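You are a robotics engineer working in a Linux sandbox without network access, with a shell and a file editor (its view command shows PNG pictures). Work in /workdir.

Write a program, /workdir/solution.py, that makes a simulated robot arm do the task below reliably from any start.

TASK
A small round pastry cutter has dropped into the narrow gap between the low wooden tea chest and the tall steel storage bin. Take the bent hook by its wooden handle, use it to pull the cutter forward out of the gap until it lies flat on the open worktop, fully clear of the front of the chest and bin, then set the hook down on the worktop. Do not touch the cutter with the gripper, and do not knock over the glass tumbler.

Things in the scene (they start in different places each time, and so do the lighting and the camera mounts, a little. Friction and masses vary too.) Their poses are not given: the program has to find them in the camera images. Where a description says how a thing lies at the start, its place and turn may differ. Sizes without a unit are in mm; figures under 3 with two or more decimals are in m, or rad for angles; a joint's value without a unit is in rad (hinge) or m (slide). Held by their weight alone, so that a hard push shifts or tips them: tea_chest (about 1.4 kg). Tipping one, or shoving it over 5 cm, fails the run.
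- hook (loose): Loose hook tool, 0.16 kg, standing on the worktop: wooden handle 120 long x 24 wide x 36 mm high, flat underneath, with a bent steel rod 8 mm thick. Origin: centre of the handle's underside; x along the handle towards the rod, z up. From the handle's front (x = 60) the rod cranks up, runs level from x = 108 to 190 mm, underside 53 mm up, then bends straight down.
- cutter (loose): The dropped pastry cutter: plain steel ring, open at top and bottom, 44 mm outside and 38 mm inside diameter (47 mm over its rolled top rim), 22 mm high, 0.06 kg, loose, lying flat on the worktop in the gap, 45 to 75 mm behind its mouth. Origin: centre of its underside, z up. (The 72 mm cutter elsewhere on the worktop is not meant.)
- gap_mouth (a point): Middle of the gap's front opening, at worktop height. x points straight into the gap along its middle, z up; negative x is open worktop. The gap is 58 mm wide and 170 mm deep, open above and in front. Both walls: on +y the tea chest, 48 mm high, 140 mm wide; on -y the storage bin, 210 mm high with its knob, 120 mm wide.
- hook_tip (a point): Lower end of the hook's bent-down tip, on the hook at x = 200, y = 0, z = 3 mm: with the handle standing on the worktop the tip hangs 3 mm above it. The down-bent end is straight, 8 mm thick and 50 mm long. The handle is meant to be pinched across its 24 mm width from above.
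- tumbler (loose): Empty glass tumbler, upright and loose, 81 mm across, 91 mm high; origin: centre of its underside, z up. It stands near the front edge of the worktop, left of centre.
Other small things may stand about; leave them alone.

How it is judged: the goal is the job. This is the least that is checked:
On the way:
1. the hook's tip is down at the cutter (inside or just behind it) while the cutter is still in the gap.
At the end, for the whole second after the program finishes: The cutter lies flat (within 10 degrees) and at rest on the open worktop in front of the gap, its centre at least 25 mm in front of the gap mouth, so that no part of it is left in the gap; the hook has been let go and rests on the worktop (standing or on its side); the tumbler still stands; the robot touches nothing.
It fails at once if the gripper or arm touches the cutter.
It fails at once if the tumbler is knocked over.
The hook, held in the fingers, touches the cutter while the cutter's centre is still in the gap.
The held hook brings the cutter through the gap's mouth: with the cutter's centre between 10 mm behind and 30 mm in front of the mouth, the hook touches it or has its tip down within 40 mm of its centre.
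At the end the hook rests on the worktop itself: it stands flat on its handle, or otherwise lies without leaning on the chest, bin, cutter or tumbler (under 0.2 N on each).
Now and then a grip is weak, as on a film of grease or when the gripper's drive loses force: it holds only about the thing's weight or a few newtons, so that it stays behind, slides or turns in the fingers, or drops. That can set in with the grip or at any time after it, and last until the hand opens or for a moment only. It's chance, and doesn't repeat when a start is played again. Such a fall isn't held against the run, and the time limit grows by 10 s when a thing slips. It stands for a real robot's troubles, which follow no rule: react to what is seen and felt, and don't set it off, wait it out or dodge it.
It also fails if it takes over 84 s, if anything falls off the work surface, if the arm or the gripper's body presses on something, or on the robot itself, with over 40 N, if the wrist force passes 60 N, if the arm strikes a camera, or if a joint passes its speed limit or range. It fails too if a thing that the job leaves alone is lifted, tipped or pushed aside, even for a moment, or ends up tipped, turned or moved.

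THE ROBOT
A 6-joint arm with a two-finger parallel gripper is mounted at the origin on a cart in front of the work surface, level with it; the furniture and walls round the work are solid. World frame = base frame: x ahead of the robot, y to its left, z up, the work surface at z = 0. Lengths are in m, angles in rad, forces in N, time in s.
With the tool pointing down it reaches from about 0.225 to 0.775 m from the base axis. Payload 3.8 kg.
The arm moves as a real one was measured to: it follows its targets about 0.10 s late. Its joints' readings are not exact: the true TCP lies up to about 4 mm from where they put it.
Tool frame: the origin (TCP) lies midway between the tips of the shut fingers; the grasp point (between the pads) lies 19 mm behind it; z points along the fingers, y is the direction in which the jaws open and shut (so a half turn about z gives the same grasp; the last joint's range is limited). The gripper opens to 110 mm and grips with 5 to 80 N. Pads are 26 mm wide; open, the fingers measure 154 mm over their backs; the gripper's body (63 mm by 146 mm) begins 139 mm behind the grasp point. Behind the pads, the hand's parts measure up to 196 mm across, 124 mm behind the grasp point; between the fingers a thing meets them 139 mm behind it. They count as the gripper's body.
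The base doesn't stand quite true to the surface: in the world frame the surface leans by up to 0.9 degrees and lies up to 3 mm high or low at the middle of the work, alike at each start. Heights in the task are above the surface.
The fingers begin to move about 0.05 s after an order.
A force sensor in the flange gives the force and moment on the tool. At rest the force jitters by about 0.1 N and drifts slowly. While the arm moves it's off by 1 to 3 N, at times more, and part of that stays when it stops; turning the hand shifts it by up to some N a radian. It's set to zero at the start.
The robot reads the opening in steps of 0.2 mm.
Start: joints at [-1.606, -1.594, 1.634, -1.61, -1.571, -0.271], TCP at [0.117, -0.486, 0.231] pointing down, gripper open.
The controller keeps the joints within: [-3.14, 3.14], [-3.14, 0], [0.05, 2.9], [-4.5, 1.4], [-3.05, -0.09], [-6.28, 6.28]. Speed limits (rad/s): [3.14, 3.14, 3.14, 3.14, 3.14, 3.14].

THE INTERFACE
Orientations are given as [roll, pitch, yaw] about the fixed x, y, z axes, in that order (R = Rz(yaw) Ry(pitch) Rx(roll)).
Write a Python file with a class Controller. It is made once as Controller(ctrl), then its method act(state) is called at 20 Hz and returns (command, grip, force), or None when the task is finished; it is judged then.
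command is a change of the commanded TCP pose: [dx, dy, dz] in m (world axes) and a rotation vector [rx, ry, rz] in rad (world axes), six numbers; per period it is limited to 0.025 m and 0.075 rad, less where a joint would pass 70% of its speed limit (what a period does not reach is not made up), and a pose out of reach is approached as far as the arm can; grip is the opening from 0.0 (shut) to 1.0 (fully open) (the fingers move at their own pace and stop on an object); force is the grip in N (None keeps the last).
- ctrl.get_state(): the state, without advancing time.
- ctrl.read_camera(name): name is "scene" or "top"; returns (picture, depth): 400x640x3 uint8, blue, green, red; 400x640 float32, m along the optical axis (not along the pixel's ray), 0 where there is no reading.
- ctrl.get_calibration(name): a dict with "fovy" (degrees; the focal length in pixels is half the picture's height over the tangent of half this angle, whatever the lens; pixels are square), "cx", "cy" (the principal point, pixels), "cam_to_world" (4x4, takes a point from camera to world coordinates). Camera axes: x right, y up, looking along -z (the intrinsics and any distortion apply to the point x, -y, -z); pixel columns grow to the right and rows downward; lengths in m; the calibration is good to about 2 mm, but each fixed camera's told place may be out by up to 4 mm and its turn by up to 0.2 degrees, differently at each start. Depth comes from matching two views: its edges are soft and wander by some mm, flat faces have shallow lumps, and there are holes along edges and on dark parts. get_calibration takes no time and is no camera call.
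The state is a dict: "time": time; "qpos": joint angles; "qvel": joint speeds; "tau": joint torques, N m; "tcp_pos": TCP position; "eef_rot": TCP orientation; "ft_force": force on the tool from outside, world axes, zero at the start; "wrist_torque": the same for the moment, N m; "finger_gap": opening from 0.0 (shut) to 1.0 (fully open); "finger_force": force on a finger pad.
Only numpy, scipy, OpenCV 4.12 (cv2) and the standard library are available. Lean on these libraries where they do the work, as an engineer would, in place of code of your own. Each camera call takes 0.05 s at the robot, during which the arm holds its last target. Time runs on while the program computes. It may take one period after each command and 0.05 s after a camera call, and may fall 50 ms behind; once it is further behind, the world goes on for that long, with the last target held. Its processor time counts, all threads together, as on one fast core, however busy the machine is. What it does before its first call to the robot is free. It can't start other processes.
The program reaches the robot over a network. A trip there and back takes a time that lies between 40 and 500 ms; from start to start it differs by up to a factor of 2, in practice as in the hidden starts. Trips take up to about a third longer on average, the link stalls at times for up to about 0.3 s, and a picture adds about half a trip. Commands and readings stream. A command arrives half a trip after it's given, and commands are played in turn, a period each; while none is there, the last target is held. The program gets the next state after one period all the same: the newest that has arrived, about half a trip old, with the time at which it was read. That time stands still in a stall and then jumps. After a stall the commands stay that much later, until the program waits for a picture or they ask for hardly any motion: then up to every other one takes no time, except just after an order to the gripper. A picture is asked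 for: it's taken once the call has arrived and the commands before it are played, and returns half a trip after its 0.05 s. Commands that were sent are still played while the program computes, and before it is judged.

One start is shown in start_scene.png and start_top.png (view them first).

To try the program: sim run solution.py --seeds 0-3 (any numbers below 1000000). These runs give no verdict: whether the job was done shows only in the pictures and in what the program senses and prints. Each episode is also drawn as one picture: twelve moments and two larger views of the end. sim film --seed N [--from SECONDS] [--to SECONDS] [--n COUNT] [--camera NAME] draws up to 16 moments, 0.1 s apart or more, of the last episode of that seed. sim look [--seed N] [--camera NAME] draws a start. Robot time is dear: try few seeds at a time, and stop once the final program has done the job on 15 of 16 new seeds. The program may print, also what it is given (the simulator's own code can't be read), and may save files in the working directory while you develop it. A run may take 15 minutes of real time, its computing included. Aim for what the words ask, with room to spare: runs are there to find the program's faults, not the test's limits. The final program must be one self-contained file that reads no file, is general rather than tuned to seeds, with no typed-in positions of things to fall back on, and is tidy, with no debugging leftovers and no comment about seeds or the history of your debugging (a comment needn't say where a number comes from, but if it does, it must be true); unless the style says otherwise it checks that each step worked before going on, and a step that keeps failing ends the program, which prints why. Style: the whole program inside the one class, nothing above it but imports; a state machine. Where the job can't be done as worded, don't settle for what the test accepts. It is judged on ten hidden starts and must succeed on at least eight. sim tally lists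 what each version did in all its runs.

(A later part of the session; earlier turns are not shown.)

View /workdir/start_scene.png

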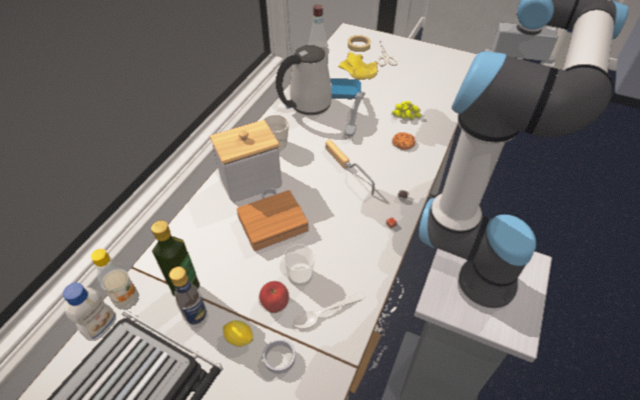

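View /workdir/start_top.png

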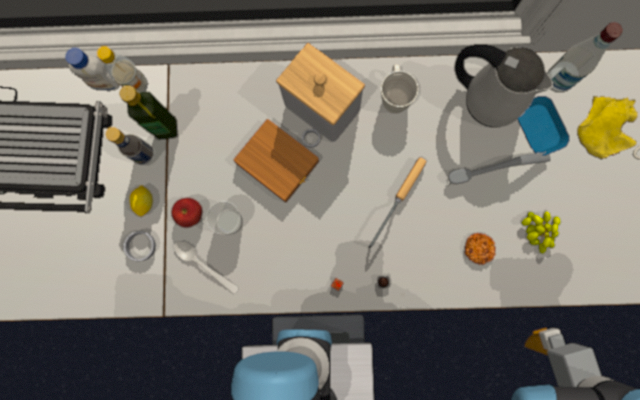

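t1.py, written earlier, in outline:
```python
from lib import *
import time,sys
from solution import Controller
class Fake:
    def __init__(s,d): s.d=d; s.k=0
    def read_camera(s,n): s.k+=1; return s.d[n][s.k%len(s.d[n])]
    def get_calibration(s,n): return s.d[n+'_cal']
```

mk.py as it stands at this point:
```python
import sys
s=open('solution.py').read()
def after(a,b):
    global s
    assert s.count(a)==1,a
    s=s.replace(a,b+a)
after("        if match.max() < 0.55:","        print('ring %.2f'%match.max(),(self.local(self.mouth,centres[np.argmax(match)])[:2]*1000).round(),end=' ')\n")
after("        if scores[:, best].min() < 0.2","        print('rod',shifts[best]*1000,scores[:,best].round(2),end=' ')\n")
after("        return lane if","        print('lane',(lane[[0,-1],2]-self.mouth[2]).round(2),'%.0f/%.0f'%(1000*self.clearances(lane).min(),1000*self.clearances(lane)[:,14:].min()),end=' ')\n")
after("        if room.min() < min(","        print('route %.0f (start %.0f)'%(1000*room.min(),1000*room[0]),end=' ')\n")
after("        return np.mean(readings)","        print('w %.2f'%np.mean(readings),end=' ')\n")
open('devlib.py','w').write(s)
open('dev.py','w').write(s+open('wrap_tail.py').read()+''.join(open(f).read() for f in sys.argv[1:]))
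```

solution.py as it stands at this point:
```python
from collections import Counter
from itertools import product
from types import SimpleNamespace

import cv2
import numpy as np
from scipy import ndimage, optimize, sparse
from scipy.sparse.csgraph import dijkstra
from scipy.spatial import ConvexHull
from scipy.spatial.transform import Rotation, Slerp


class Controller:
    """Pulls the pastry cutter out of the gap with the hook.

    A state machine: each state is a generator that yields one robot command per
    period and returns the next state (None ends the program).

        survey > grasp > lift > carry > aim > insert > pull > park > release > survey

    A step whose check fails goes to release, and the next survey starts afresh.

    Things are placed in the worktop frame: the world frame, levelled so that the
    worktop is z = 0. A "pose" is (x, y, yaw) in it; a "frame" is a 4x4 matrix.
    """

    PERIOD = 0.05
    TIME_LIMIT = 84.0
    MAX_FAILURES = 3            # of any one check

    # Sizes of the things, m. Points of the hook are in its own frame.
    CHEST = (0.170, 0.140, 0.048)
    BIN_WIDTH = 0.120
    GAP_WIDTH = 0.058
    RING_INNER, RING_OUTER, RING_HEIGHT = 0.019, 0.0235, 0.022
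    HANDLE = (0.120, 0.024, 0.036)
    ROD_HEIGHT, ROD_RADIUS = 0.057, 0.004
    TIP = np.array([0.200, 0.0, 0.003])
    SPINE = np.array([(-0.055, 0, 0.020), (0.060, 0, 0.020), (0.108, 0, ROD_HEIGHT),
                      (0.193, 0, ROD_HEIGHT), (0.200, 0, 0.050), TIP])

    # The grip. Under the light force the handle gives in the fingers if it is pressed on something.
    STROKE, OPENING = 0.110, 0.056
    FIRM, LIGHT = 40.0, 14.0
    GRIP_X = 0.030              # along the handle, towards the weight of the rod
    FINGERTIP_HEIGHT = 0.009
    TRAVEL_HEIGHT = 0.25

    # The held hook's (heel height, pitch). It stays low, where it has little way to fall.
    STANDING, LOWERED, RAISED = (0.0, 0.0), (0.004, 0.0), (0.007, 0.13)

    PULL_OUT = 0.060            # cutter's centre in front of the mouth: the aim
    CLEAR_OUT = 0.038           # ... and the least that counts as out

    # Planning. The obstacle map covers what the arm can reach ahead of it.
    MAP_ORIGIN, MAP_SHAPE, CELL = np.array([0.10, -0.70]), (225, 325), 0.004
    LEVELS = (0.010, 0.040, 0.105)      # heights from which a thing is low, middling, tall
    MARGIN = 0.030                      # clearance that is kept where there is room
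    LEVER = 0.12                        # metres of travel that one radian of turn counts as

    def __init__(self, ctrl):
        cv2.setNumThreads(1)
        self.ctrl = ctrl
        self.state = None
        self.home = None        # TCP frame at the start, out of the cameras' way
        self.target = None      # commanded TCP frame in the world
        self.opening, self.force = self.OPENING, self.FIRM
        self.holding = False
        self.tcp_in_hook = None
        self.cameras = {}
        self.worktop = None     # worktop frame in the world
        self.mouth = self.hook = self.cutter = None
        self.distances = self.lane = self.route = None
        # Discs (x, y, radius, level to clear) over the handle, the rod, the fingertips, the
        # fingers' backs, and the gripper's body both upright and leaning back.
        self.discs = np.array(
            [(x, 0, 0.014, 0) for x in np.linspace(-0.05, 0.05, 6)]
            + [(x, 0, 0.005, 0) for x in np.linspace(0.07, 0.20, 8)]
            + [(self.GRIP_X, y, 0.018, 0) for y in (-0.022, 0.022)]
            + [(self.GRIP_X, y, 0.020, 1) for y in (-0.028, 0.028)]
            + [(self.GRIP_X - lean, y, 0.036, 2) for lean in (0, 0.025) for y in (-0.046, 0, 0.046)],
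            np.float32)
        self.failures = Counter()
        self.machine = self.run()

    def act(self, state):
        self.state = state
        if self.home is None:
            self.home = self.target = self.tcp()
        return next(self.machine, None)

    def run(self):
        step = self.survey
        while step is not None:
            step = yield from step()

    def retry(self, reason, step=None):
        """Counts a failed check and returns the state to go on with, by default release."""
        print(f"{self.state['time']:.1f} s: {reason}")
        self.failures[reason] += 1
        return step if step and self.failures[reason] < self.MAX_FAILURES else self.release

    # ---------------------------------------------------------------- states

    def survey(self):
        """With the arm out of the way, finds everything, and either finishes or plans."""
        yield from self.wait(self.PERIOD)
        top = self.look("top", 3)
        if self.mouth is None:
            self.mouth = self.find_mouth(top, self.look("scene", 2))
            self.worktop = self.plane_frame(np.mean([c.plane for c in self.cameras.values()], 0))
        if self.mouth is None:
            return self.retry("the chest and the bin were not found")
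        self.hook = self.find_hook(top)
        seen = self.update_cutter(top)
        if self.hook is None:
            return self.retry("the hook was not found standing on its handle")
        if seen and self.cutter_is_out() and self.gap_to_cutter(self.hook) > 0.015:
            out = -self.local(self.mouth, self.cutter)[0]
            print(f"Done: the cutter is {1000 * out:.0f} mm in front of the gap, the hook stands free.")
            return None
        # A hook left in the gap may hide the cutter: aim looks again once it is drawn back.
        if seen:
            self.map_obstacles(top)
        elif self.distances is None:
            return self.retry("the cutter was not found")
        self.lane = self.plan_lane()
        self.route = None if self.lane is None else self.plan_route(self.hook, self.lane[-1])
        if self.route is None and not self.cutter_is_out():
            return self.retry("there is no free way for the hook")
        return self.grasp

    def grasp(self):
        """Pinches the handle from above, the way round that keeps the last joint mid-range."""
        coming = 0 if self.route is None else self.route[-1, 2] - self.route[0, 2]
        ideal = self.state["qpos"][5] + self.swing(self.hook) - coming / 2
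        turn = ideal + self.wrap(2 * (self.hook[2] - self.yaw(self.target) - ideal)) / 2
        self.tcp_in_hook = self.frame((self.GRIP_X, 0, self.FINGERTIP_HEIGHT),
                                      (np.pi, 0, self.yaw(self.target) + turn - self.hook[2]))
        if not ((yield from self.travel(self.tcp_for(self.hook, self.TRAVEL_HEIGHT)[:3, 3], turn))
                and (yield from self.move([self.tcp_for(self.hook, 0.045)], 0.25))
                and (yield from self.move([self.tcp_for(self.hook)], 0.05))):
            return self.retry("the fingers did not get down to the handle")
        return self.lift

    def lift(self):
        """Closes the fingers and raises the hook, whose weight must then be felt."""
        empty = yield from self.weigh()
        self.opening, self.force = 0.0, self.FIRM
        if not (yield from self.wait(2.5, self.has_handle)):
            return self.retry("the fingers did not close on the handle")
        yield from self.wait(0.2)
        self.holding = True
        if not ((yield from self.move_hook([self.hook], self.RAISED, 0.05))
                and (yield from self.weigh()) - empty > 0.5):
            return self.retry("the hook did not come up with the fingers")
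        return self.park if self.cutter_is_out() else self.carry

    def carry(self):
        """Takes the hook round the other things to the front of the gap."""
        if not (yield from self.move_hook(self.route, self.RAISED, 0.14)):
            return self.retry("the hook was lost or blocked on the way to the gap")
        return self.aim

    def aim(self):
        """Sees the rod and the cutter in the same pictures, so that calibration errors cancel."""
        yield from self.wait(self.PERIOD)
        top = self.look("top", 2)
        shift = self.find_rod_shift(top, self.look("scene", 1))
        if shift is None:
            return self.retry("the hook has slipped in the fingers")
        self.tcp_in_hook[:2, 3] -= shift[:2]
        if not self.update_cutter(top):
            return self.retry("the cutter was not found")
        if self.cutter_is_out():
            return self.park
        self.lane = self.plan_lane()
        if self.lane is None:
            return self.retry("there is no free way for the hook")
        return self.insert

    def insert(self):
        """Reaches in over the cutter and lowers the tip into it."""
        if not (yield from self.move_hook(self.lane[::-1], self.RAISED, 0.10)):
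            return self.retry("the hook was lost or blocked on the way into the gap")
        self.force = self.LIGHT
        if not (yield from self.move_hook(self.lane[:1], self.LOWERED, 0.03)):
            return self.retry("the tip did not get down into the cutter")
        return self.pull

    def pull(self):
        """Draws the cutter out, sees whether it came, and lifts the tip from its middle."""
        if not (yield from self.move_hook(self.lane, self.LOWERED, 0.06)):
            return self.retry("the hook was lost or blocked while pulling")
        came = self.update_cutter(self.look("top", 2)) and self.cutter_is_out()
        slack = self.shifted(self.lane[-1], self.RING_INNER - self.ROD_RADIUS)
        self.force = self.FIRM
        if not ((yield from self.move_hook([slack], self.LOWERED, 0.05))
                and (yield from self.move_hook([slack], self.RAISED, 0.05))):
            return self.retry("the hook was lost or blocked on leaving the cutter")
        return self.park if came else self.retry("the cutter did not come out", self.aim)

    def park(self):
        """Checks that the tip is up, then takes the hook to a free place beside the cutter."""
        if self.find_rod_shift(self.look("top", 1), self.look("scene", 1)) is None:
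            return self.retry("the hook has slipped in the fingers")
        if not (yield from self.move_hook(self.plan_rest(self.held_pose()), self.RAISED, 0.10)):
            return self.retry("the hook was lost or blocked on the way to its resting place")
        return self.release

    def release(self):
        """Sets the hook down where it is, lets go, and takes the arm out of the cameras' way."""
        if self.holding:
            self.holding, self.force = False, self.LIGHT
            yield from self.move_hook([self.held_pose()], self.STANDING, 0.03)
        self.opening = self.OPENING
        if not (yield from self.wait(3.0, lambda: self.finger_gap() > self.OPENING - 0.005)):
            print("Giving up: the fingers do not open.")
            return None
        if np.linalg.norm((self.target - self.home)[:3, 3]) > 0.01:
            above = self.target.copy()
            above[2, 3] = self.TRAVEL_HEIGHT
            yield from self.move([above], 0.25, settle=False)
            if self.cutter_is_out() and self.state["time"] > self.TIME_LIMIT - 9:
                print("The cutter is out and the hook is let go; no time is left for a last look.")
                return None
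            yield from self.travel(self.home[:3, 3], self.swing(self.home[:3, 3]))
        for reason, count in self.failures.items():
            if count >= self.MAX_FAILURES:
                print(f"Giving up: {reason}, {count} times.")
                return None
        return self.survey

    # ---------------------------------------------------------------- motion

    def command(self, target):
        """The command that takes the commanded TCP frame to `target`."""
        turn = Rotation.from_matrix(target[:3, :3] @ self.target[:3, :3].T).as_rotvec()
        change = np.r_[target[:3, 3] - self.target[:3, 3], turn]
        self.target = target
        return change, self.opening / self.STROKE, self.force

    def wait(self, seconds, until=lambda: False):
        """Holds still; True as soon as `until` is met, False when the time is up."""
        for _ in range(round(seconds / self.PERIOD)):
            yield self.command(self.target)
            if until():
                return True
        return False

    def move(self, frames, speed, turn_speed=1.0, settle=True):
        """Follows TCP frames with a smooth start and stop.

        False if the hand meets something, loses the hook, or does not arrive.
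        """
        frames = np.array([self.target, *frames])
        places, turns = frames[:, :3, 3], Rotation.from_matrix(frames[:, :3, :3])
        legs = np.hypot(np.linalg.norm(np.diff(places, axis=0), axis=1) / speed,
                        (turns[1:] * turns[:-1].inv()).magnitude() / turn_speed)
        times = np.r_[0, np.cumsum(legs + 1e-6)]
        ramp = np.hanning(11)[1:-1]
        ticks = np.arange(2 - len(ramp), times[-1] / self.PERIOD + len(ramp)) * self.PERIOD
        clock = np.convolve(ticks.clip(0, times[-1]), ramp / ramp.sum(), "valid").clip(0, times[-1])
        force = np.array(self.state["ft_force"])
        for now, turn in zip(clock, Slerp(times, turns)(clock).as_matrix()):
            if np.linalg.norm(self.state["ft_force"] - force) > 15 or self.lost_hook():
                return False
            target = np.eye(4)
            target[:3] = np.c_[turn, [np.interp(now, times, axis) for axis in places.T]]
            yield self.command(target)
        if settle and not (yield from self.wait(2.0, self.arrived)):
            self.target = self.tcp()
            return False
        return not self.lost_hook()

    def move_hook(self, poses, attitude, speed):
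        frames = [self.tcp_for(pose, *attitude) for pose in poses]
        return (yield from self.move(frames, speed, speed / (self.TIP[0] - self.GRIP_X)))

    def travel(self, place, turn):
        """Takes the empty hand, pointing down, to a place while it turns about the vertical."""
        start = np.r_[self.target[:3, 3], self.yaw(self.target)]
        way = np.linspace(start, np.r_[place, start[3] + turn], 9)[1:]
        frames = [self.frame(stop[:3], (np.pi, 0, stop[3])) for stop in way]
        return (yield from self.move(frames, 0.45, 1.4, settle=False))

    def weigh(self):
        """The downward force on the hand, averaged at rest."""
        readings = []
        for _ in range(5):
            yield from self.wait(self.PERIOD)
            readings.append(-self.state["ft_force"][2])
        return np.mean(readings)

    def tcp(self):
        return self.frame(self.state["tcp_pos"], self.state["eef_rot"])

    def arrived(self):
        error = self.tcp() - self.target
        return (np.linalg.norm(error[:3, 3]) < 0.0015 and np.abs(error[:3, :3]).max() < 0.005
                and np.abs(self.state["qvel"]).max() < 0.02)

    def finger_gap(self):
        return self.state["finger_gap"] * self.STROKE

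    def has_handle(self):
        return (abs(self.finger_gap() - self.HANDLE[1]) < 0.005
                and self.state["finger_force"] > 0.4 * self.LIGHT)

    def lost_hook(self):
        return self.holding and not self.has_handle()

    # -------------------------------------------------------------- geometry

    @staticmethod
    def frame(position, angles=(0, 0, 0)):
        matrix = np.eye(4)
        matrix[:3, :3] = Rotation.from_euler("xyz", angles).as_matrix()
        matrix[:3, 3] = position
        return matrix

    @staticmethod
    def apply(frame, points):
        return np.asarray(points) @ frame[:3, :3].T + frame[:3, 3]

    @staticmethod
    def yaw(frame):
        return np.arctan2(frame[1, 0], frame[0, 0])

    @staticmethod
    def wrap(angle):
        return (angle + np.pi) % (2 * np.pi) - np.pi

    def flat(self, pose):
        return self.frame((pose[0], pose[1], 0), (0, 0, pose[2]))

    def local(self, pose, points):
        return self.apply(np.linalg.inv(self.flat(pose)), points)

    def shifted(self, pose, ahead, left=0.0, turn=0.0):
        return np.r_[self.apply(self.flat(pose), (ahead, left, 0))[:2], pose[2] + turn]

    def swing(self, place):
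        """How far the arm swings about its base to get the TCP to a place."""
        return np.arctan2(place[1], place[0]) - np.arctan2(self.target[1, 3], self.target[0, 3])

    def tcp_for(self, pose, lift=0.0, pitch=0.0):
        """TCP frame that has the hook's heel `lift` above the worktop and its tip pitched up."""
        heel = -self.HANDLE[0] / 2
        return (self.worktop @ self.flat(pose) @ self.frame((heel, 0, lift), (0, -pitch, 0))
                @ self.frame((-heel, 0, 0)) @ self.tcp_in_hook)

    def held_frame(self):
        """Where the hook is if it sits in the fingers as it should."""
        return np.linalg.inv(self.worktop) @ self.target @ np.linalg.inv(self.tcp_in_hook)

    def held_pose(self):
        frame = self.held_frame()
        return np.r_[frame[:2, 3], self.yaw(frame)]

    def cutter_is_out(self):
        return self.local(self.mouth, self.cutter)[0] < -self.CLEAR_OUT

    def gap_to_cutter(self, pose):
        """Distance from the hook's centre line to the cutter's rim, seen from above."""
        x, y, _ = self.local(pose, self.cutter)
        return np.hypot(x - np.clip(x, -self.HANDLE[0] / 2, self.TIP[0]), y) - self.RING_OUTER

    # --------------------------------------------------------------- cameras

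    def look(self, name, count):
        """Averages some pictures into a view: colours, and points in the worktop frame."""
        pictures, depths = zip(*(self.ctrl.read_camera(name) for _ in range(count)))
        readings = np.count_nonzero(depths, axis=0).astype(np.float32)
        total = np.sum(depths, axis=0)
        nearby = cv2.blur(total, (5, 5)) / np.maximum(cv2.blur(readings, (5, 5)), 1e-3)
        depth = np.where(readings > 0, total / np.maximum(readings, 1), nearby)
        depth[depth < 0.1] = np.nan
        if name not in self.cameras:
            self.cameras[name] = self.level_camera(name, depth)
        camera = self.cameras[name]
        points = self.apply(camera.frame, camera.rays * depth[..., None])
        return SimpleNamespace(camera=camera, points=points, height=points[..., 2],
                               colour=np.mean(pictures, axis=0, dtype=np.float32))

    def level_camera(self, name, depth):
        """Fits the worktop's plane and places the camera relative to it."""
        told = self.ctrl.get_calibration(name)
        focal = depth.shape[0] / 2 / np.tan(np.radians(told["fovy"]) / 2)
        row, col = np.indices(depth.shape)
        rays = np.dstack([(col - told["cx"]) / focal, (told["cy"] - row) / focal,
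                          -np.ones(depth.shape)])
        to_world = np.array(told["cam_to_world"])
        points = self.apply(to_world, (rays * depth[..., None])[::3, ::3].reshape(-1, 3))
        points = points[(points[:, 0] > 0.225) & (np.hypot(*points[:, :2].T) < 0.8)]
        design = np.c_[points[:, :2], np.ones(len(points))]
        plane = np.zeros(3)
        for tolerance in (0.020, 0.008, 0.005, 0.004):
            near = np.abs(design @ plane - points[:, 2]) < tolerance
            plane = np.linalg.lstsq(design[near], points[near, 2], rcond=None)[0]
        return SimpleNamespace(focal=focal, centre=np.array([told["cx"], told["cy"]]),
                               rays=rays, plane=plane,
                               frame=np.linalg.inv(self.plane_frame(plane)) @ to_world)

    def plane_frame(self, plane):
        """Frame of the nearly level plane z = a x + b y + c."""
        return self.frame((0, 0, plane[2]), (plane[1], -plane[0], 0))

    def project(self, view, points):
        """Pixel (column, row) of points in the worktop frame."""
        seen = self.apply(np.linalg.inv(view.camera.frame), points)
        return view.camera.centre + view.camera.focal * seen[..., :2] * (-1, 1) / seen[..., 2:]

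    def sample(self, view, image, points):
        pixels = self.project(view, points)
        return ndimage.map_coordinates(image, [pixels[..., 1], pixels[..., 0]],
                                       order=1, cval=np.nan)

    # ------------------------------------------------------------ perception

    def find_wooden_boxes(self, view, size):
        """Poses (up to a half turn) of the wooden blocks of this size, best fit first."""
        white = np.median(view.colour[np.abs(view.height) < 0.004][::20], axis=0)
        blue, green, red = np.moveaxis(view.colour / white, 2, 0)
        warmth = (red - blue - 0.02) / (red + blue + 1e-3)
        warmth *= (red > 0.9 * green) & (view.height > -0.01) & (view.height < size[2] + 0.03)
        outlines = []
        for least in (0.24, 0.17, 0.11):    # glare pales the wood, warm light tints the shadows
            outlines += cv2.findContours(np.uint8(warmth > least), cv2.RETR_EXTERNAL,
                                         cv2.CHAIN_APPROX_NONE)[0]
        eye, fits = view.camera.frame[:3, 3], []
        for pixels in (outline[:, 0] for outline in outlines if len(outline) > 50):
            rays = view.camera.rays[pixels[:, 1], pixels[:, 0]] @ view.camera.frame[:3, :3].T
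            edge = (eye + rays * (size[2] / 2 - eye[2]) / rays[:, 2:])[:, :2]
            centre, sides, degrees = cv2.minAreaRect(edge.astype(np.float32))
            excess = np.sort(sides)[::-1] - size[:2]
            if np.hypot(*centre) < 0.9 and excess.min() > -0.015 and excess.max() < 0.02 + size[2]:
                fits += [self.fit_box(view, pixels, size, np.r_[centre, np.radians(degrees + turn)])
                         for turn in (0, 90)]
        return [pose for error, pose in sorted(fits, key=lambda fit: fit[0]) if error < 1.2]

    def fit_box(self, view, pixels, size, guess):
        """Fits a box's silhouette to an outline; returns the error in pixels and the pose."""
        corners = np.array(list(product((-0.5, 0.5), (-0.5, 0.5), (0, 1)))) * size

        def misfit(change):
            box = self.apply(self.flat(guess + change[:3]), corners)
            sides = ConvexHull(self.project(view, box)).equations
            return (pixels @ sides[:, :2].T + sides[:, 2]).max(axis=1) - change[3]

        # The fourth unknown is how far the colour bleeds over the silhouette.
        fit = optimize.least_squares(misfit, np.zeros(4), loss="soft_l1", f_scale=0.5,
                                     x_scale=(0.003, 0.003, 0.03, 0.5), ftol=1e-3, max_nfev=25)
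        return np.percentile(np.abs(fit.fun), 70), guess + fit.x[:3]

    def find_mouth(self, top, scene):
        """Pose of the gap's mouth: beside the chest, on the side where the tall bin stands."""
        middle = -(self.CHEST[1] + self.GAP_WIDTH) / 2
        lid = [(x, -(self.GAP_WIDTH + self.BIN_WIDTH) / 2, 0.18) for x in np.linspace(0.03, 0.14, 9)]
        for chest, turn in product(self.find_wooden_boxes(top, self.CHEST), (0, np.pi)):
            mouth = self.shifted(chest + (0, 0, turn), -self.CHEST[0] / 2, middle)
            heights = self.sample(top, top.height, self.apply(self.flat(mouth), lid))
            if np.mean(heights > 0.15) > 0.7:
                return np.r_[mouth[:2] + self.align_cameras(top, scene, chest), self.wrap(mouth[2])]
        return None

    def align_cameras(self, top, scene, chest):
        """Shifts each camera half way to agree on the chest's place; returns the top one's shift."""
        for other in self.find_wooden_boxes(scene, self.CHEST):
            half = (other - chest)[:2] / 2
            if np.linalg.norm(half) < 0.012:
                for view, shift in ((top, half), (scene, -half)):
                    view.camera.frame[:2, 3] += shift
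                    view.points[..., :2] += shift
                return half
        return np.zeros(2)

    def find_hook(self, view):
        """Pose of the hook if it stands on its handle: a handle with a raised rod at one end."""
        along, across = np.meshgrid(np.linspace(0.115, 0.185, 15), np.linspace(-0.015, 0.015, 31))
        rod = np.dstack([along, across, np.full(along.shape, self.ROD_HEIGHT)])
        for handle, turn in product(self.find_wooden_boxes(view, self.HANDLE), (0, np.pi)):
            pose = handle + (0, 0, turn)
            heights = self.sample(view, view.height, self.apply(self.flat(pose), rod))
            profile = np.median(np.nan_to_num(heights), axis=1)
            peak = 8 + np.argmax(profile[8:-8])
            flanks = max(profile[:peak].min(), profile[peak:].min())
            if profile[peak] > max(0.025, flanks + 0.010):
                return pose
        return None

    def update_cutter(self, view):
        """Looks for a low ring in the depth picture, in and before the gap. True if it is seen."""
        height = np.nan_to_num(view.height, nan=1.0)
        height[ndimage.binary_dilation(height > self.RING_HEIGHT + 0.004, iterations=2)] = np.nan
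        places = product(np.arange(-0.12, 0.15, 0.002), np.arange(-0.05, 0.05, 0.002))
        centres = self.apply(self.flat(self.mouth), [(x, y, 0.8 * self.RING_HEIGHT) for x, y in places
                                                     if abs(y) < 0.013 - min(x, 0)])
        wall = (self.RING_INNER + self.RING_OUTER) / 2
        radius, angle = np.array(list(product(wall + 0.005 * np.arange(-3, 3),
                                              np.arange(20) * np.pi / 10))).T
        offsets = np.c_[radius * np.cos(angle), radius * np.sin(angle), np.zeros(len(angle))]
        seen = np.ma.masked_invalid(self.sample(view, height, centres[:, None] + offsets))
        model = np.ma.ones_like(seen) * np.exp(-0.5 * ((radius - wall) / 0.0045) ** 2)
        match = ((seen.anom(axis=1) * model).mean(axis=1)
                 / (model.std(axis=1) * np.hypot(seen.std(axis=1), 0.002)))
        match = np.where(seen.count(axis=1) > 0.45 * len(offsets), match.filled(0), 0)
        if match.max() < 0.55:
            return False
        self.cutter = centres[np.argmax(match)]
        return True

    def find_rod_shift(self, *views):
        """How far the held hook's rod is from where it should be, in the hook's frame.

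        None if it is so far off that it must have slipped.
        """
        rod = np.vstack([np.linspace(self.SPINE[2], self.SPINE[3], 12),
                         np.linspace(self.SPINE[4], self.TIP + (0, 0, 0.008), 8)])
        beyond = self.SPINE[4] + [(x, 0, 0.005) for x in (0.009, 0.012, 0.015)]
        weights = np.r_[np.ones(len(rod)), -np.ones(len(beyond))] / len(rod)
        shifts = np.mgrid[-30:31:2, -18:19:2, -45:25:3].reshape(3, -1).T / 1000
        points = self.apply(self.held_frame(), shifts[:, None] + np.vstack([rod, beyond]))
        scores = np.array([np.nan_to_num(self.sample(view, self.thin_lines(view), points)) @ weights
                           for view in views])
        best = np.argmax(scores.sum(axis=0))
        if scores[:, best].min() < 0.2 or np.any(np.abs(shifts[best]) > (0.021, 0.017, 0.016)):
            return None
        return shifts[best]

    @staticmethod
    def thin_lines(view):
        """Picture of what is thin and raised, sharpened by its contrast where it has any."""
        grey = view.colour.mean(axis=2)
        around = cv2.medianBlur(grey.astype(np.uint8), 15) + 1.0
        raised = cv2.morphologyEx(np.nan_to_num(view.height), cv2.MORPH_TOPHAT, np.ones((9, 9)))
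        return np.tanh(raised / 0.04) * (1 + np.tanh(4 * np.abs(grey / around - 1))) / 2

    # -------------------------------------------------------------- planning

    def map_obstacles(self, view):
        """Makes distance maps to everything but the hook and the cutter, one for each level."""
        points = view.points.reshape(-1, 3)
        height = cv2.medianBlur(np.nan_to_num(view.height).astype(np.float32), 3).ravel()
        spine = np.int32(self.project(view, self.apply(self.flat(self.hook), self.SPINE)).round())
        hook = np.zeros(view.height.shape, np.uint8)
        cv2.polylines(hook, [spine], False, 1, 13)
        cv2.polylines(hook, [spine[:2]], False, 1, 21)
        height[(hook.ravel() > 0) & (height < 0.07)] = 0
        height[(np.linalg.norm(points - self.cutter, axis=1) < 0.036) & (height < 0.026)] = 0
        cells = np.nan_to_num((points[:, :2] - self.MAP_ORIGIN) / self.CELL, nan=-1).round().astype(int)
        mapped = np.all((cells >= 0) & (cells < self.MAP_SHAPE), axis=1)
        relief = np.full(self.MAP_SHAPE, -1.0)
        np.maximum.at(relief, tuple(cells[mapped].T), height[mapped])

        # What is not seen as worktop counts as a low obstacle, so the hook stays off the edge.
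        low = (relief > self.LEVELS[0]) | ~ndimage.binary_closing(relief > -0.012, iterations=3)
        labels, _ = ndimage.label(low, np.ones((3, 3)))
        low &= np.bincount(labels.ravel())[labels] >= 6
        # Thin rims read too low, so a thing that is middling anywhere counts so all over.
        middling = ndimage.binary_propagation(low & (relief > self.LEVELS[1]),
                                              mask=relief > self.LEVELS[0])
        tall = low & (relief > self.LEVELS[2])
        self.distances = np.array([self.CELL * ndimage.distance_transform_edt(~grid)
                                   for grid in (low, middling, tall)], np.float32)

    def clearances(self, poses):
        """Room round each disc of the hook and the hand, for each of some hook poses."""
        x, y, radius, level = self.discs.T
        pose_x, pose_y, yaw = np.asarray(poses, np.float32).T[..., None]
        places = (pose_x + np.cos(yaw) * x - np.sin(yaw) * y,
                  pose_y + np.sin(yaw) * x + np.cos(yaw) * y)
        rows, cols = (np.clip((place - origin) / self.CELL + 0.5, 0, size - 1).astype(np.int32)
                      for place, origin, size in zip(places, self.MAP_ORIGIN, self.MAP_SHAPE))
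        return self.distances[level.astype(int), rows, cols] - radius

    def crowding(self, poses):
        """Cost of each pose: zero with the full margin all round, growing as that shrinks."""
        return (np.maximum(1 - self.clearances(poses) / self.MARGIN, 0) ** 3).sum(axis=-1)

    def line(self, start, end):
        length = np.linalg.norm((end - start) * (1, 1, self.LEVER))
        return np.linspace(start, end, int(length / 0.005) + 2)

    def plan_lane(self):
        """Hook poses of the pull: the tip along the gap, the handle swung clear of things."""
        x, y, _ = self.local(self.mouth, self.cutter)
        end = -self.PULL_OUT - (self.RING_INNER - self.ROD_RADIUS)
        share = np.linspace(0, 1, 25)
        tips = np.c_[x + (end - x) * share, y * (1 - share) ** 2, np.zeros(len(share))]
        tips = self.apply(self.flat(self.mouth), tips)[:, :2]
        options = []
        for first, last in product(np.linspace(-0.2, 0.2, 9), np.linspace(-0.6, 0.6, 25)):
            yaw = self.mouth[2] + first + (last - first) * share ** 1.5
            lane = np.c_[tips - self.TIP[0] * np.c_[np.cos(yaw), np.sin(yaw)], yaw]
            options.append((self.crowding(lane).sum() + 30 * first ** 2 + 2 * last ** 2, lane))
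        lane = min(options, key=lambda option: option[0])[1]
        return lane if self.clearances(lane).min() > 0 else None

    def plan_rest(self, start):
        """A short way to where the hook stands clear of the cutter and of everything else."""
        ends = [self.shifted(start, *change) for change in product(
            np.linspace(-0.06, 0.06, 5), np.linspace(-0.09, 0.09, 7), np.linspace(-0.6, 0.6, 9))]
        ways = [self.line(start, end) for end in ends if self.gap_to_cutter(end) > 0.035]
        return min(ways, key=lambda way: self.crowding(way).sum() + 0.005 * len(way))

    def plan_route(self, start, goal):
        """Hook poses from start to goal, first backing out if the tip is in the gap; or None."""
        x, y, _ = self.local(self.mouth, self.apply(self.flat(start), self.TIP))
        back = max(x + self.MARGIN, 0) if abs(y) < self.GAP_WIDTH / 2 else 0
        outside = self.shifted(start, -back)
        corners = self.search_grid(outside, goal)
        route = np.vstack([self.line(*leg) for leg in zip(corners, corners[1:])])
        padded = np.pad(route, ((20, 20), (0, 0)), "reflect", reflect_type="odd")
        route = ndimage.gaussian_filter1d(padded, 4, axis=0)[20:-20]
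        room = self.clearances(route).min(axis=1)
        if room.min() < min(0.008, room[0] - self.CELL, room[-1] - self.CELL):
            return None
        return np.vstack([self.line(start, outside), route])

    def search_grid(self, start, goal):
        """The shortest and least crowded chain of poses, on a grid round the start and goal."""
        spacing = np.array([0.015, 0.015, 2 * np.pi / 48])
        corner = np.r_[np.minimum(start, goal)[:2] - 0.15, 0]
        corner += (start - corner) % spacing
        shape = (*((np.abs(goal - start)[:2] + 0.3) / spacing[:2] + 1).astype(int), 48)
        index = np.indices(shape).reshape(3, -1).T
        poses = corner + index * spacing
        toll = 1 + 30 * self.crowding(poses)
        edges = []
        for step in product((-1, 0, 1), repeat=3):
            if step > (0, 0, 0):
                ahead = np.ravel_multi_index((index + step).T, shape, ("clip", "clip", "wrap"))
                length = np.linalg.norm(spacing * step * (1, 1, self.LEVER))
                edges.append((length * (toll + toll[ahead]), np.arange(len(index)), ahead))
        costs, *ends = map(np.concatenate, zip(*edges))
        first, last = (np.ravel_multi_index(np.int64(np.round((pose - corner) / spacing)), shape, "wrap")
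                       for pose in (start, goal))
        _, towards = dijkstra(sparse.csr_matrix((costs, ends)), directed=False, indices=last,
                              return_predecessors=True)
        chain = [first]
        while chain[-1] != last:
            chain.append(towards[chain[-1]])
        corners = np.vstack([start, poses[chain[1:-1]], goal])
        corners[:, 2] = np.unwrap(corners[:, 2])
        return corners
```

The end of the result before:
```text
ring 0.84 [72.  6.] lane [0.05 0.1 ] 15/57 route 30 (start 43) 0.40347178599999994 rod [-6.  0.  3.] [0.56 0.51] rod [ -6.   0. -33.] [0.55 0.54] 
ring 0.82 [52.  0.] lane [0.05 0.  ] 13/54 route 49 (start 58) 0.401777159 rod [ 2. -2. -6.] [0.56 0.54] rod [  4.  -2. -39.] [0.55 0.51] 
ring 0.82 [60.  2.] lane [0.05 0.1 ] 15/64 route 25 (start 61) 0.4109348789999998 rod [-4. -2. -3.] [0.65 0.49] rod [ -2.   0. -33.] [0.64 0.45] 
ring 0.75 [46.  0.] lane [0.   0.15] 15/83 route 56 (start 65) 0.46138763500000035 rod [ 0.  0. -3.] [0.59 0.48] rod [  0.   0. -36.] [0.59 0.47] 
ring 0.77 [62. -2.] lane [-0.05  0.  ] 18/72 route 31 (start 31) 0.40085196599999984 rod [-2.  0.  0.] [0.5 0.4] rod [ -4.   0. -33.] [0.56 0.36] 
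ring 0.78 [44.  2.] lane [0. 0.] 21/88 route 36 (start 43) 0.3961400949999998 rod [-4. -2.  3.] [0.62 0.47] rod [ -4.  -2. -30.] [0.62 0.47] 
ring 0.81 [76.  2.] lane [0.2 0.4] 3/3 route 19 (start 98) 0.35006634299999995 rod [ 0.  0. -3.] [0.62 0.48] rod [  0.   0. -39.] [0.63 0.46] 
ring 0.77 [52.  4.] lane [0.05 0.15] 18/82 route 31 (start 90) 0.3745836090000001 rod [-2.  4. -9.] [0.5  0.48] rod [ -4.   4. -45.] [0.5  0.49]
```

```bash
cd /workdir; cat > t6.py <<'E'
from t1 import *
from devlib import Controller
i=6
c=Controller(Fake(load(i))); st=load(i)['state']; c.act(st);c.act(st)
C=c.clearances(c.lane); print(); print((C[:,6:14].min(1)*1000).round(),(C[:,14:].min(1)*1000).round(),sep='\n')
v=c.look('top',3)
a,f=ortho(c,v,c.mouth,.091,(-.35,.12),(-.15,.2),.0005)
for lv,col in((0,(255,0,0)),(1,(0,255,255))):
  for q in np.argwhere((c.distances[lv]==0)&cv2.dilate(np.uint8(c.distances[lv]>0),None).astype(bool)):
    cv2.circle(a,f(c.local(c.mouth,np.r_[q*c.CELL+c.MAP_ORIGIN,0])),1,col,-1)
for p in c.lane[::6]:
    for x,y,r,l in c.discs[:18]: cv2.circle(a,f(c.local(c.mouth,c.apply(c.flat(p),(x,y,0)))),int(r/.0005),(0,0,255) if l else (0,128,0))
# finger outline from a held view
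L=pickle.load(open('data/r88471186.pkl','rb')); P={p[1]:p for p in L['pics'] if p[0]=='lift'}
c=Controller(Fake({n:[P[n][2]] for n in P})); c.cameras=L['cameras']; c.state=P['top'][3]; v=c.look('scene',1); T=np.linalg.inv(L['worktop'])@c.tcp()
Y,Z=np.meshgrid(np.arange(-.12,.12,.0004),np.arange(700)*.0004-.25); p=c.project(v,c.apply(T,np.dstack([0*Y,Y,Z]))).astype('f'); b=cv2.remap(v.colour,p[...,0],p[...,1],2).clip(0,255).astype('u1')
for y in(-.048,.048,-.073,.073): cv2.line(b,(int((y+.12)/.0004),0),(int((y+.12)/.0004),700),(0,0,255))
for z in(0,-.08,-.158): cv2.line(b,(0,int((z+.25)/.0004)),(600,int((z+.25)/.0004)),(0,0,255))
cv2.imwrite('pics/t1.png',np.hstack([a[:700],b]))
E
python3 t6.py
```

View /workdir/pics/t1.png

```text
ring 0.81 [76.  2.] lane [0.2 0.4] 3/3 route 19 (start 98) 
[ 8.  9.  9.  9. 11. 12. 13. 15. 18. 18. 19. 21. 22. 24. 27. 31. 34. 33. 32. 29. 29. 27. 25. 24. 19.]
[  5.   3.   6.   6.   7.  13.  16.  18.  25.  29.  32.  40.  44.  48.  56.  60.  68.  72.  76.  84.  88.  96. 100. 104. 112.]
```

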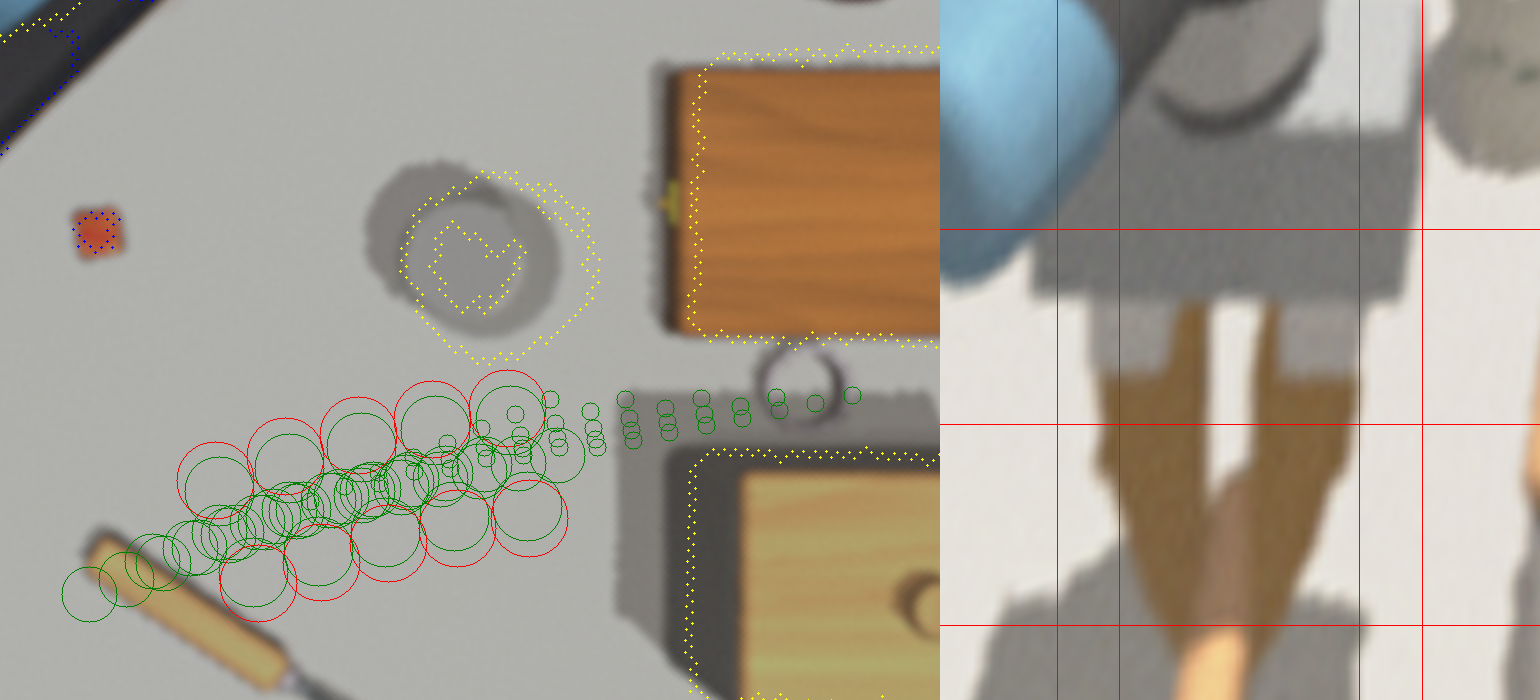

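```bash
cd /workdir; sed -i 's/product(np.linspace(-0.2, 0.2, 9), np.linspace(-0.6, 0.6, 25))/product(np.linspace(-0.28, 0.28, 15), np.linspace(-0.6, 0.6, 13))/; s/30 \* first \*\* 2 + 2 \* last/15 * first ** 2 + 2 * last/' solution.py; python3 mk.py x_down.py; sim run dev.py --seeds 6,9,15,23
```

```text
seed 6: ran (38.31 s, 0.72 s of it while the program computed)
  peaks (forces smoothed over 0.04 s; joint_speed as a share of its limit): {'wrist_N': 2.72, 'joint_speed': 0.28}
  printed:
    [0.0 survey] ring 0.77 [74.  2.] lane [0.28 0.4 ] 4/14 route 17 (start 98) [0.0 grasp] [8.2 lift] w -0.39 w 2.13 [10.8 carry] [13.1 aim] rod [-4. -2. -6.] [0.74 0.66] ring 0.76 [76.  2.] lane [0.24 0.4 ] 6/6 [13.1 insert] [18.9 pull] rod [4. 4. 3.] [0.38 0.23] ring 0.70 [-58.   4.] [26.9 park] rod [ 0.  2. -3.] [0.72 0.44] [29.6 release] [35.0 survey] ring 0.78 [-58.   4.] Done: the cutter is 58 mm in front of the gap, the hook stands free.
    data/r16029262.pkl
seed 9: ran (37.04 s, 0.8 s of it while the program computed)
  peaks (forces smoothed over 0.04 s; joint_speed as a share of its limit): {'wrist_N': 2.71, 'joint_speed': 0.27}
  printed:
    [0.0 survey] ring 0.76 [66.  6.] lane [ 0.12 -0.1 ] 11/58 route 29 (start 82) [0.0 grasp] [7.6 lift] w 0.00 w 2.54 [10.2 carry] [14.7 aim] rod [ 0. -2. -6.] [0.8  0.69] ring 0.79 [66.  6.] lane [ 0.12 -0.1 ] 11/58 [14.7 insert] [19.8 pull] rod [2. 4. 0.] [0.44 0.25] ring 0.77 [-56.   0.] [27.0 park] rod [ 2.  2. -3.] [0.67 0.67] [29.0 release] [34.3 survey] ring 0.77 [-58.   0.] Done: the cutter is 58 mm in front of the gap, the hook stands free.
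    data/r16028233.pkl
seed 15: ran (35.49 s, 0.78 s of it while the program computed)
  peaks (forces smoothed over 0.04 s; joint_speed as a share of its limit): {'wrist_N': 29.98, 'joint_speed': 0.35}
  printed:
    [0.0 survey] ring 0.77 [60. -6.] lane [-0.08  0.  ] 15/38 route 14 (start 14) [0.0 grasp] [7.5 lift] w -0.80 w 1.66 [10.2 carry] [13.6 aim] rod [-4.  0. -6.] [0.78 0.71] ring 0.80 [62. -4.] lane [0. 0.] 15/38 [13.6 insert] [18.8 pull] rod [ 6.  0. -3.] [0.33 0.31] ring 0.59 [-58.   4.] [25.8 park] rod [ 0.  2. -6.] [0.57 0.65] [27.8 release] [32.7 survey] ring 0.69 [-58.   4.] Done: the cutter is 58 mm in front of the gap, the hook stands free.
    data/r16036624.pkl
seed 23: ran (34.31 s, 0.77 s of it while the program computed)
  peaks (forces smoothed over 0.04 s; joint_speed as a share of its limit): {'wrist_N': 2.12, 'joint_speed': 0.3}
  printed:
    [0.0 survey] ring 0.75 [66.  6.] lane [0.16 0.1 ] 9/58 route 60 (start 82) [0.0 grasp] [7.0 lift] w -0.11 w 1.67 [9.4 carry] [12.0 aim] rod [-4. -2.  3.] [0.8  0.53] ring 0.76 [64.  6.] lane [0.12 0.  ] 9/64 [12.1 insert] [17.4 pull] rod [0. 0. 3.] [0.44 0.24] ring 0.71 [-60.  -2.] [24.4 park] rod [ 0. -2.  0.] [0.54 0.51] [26.4 release] [31.6 survey] ring 0.69 [-60.  -2.] Done: the cutter is 60 mm in front of the gap, the hook stands free.
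    data/r16024636.pkl
seed 6 drawn, picture: /workdir/pics/film_14_6.png
seed 9 drawn, picture: /workdir/pics/film_14_9.png
seed 15 drawn, picture: /workdir/pics/film_14_15.png
seed 23 drawn, picture: /workdir/pics/film_14_23.png
4 run
```

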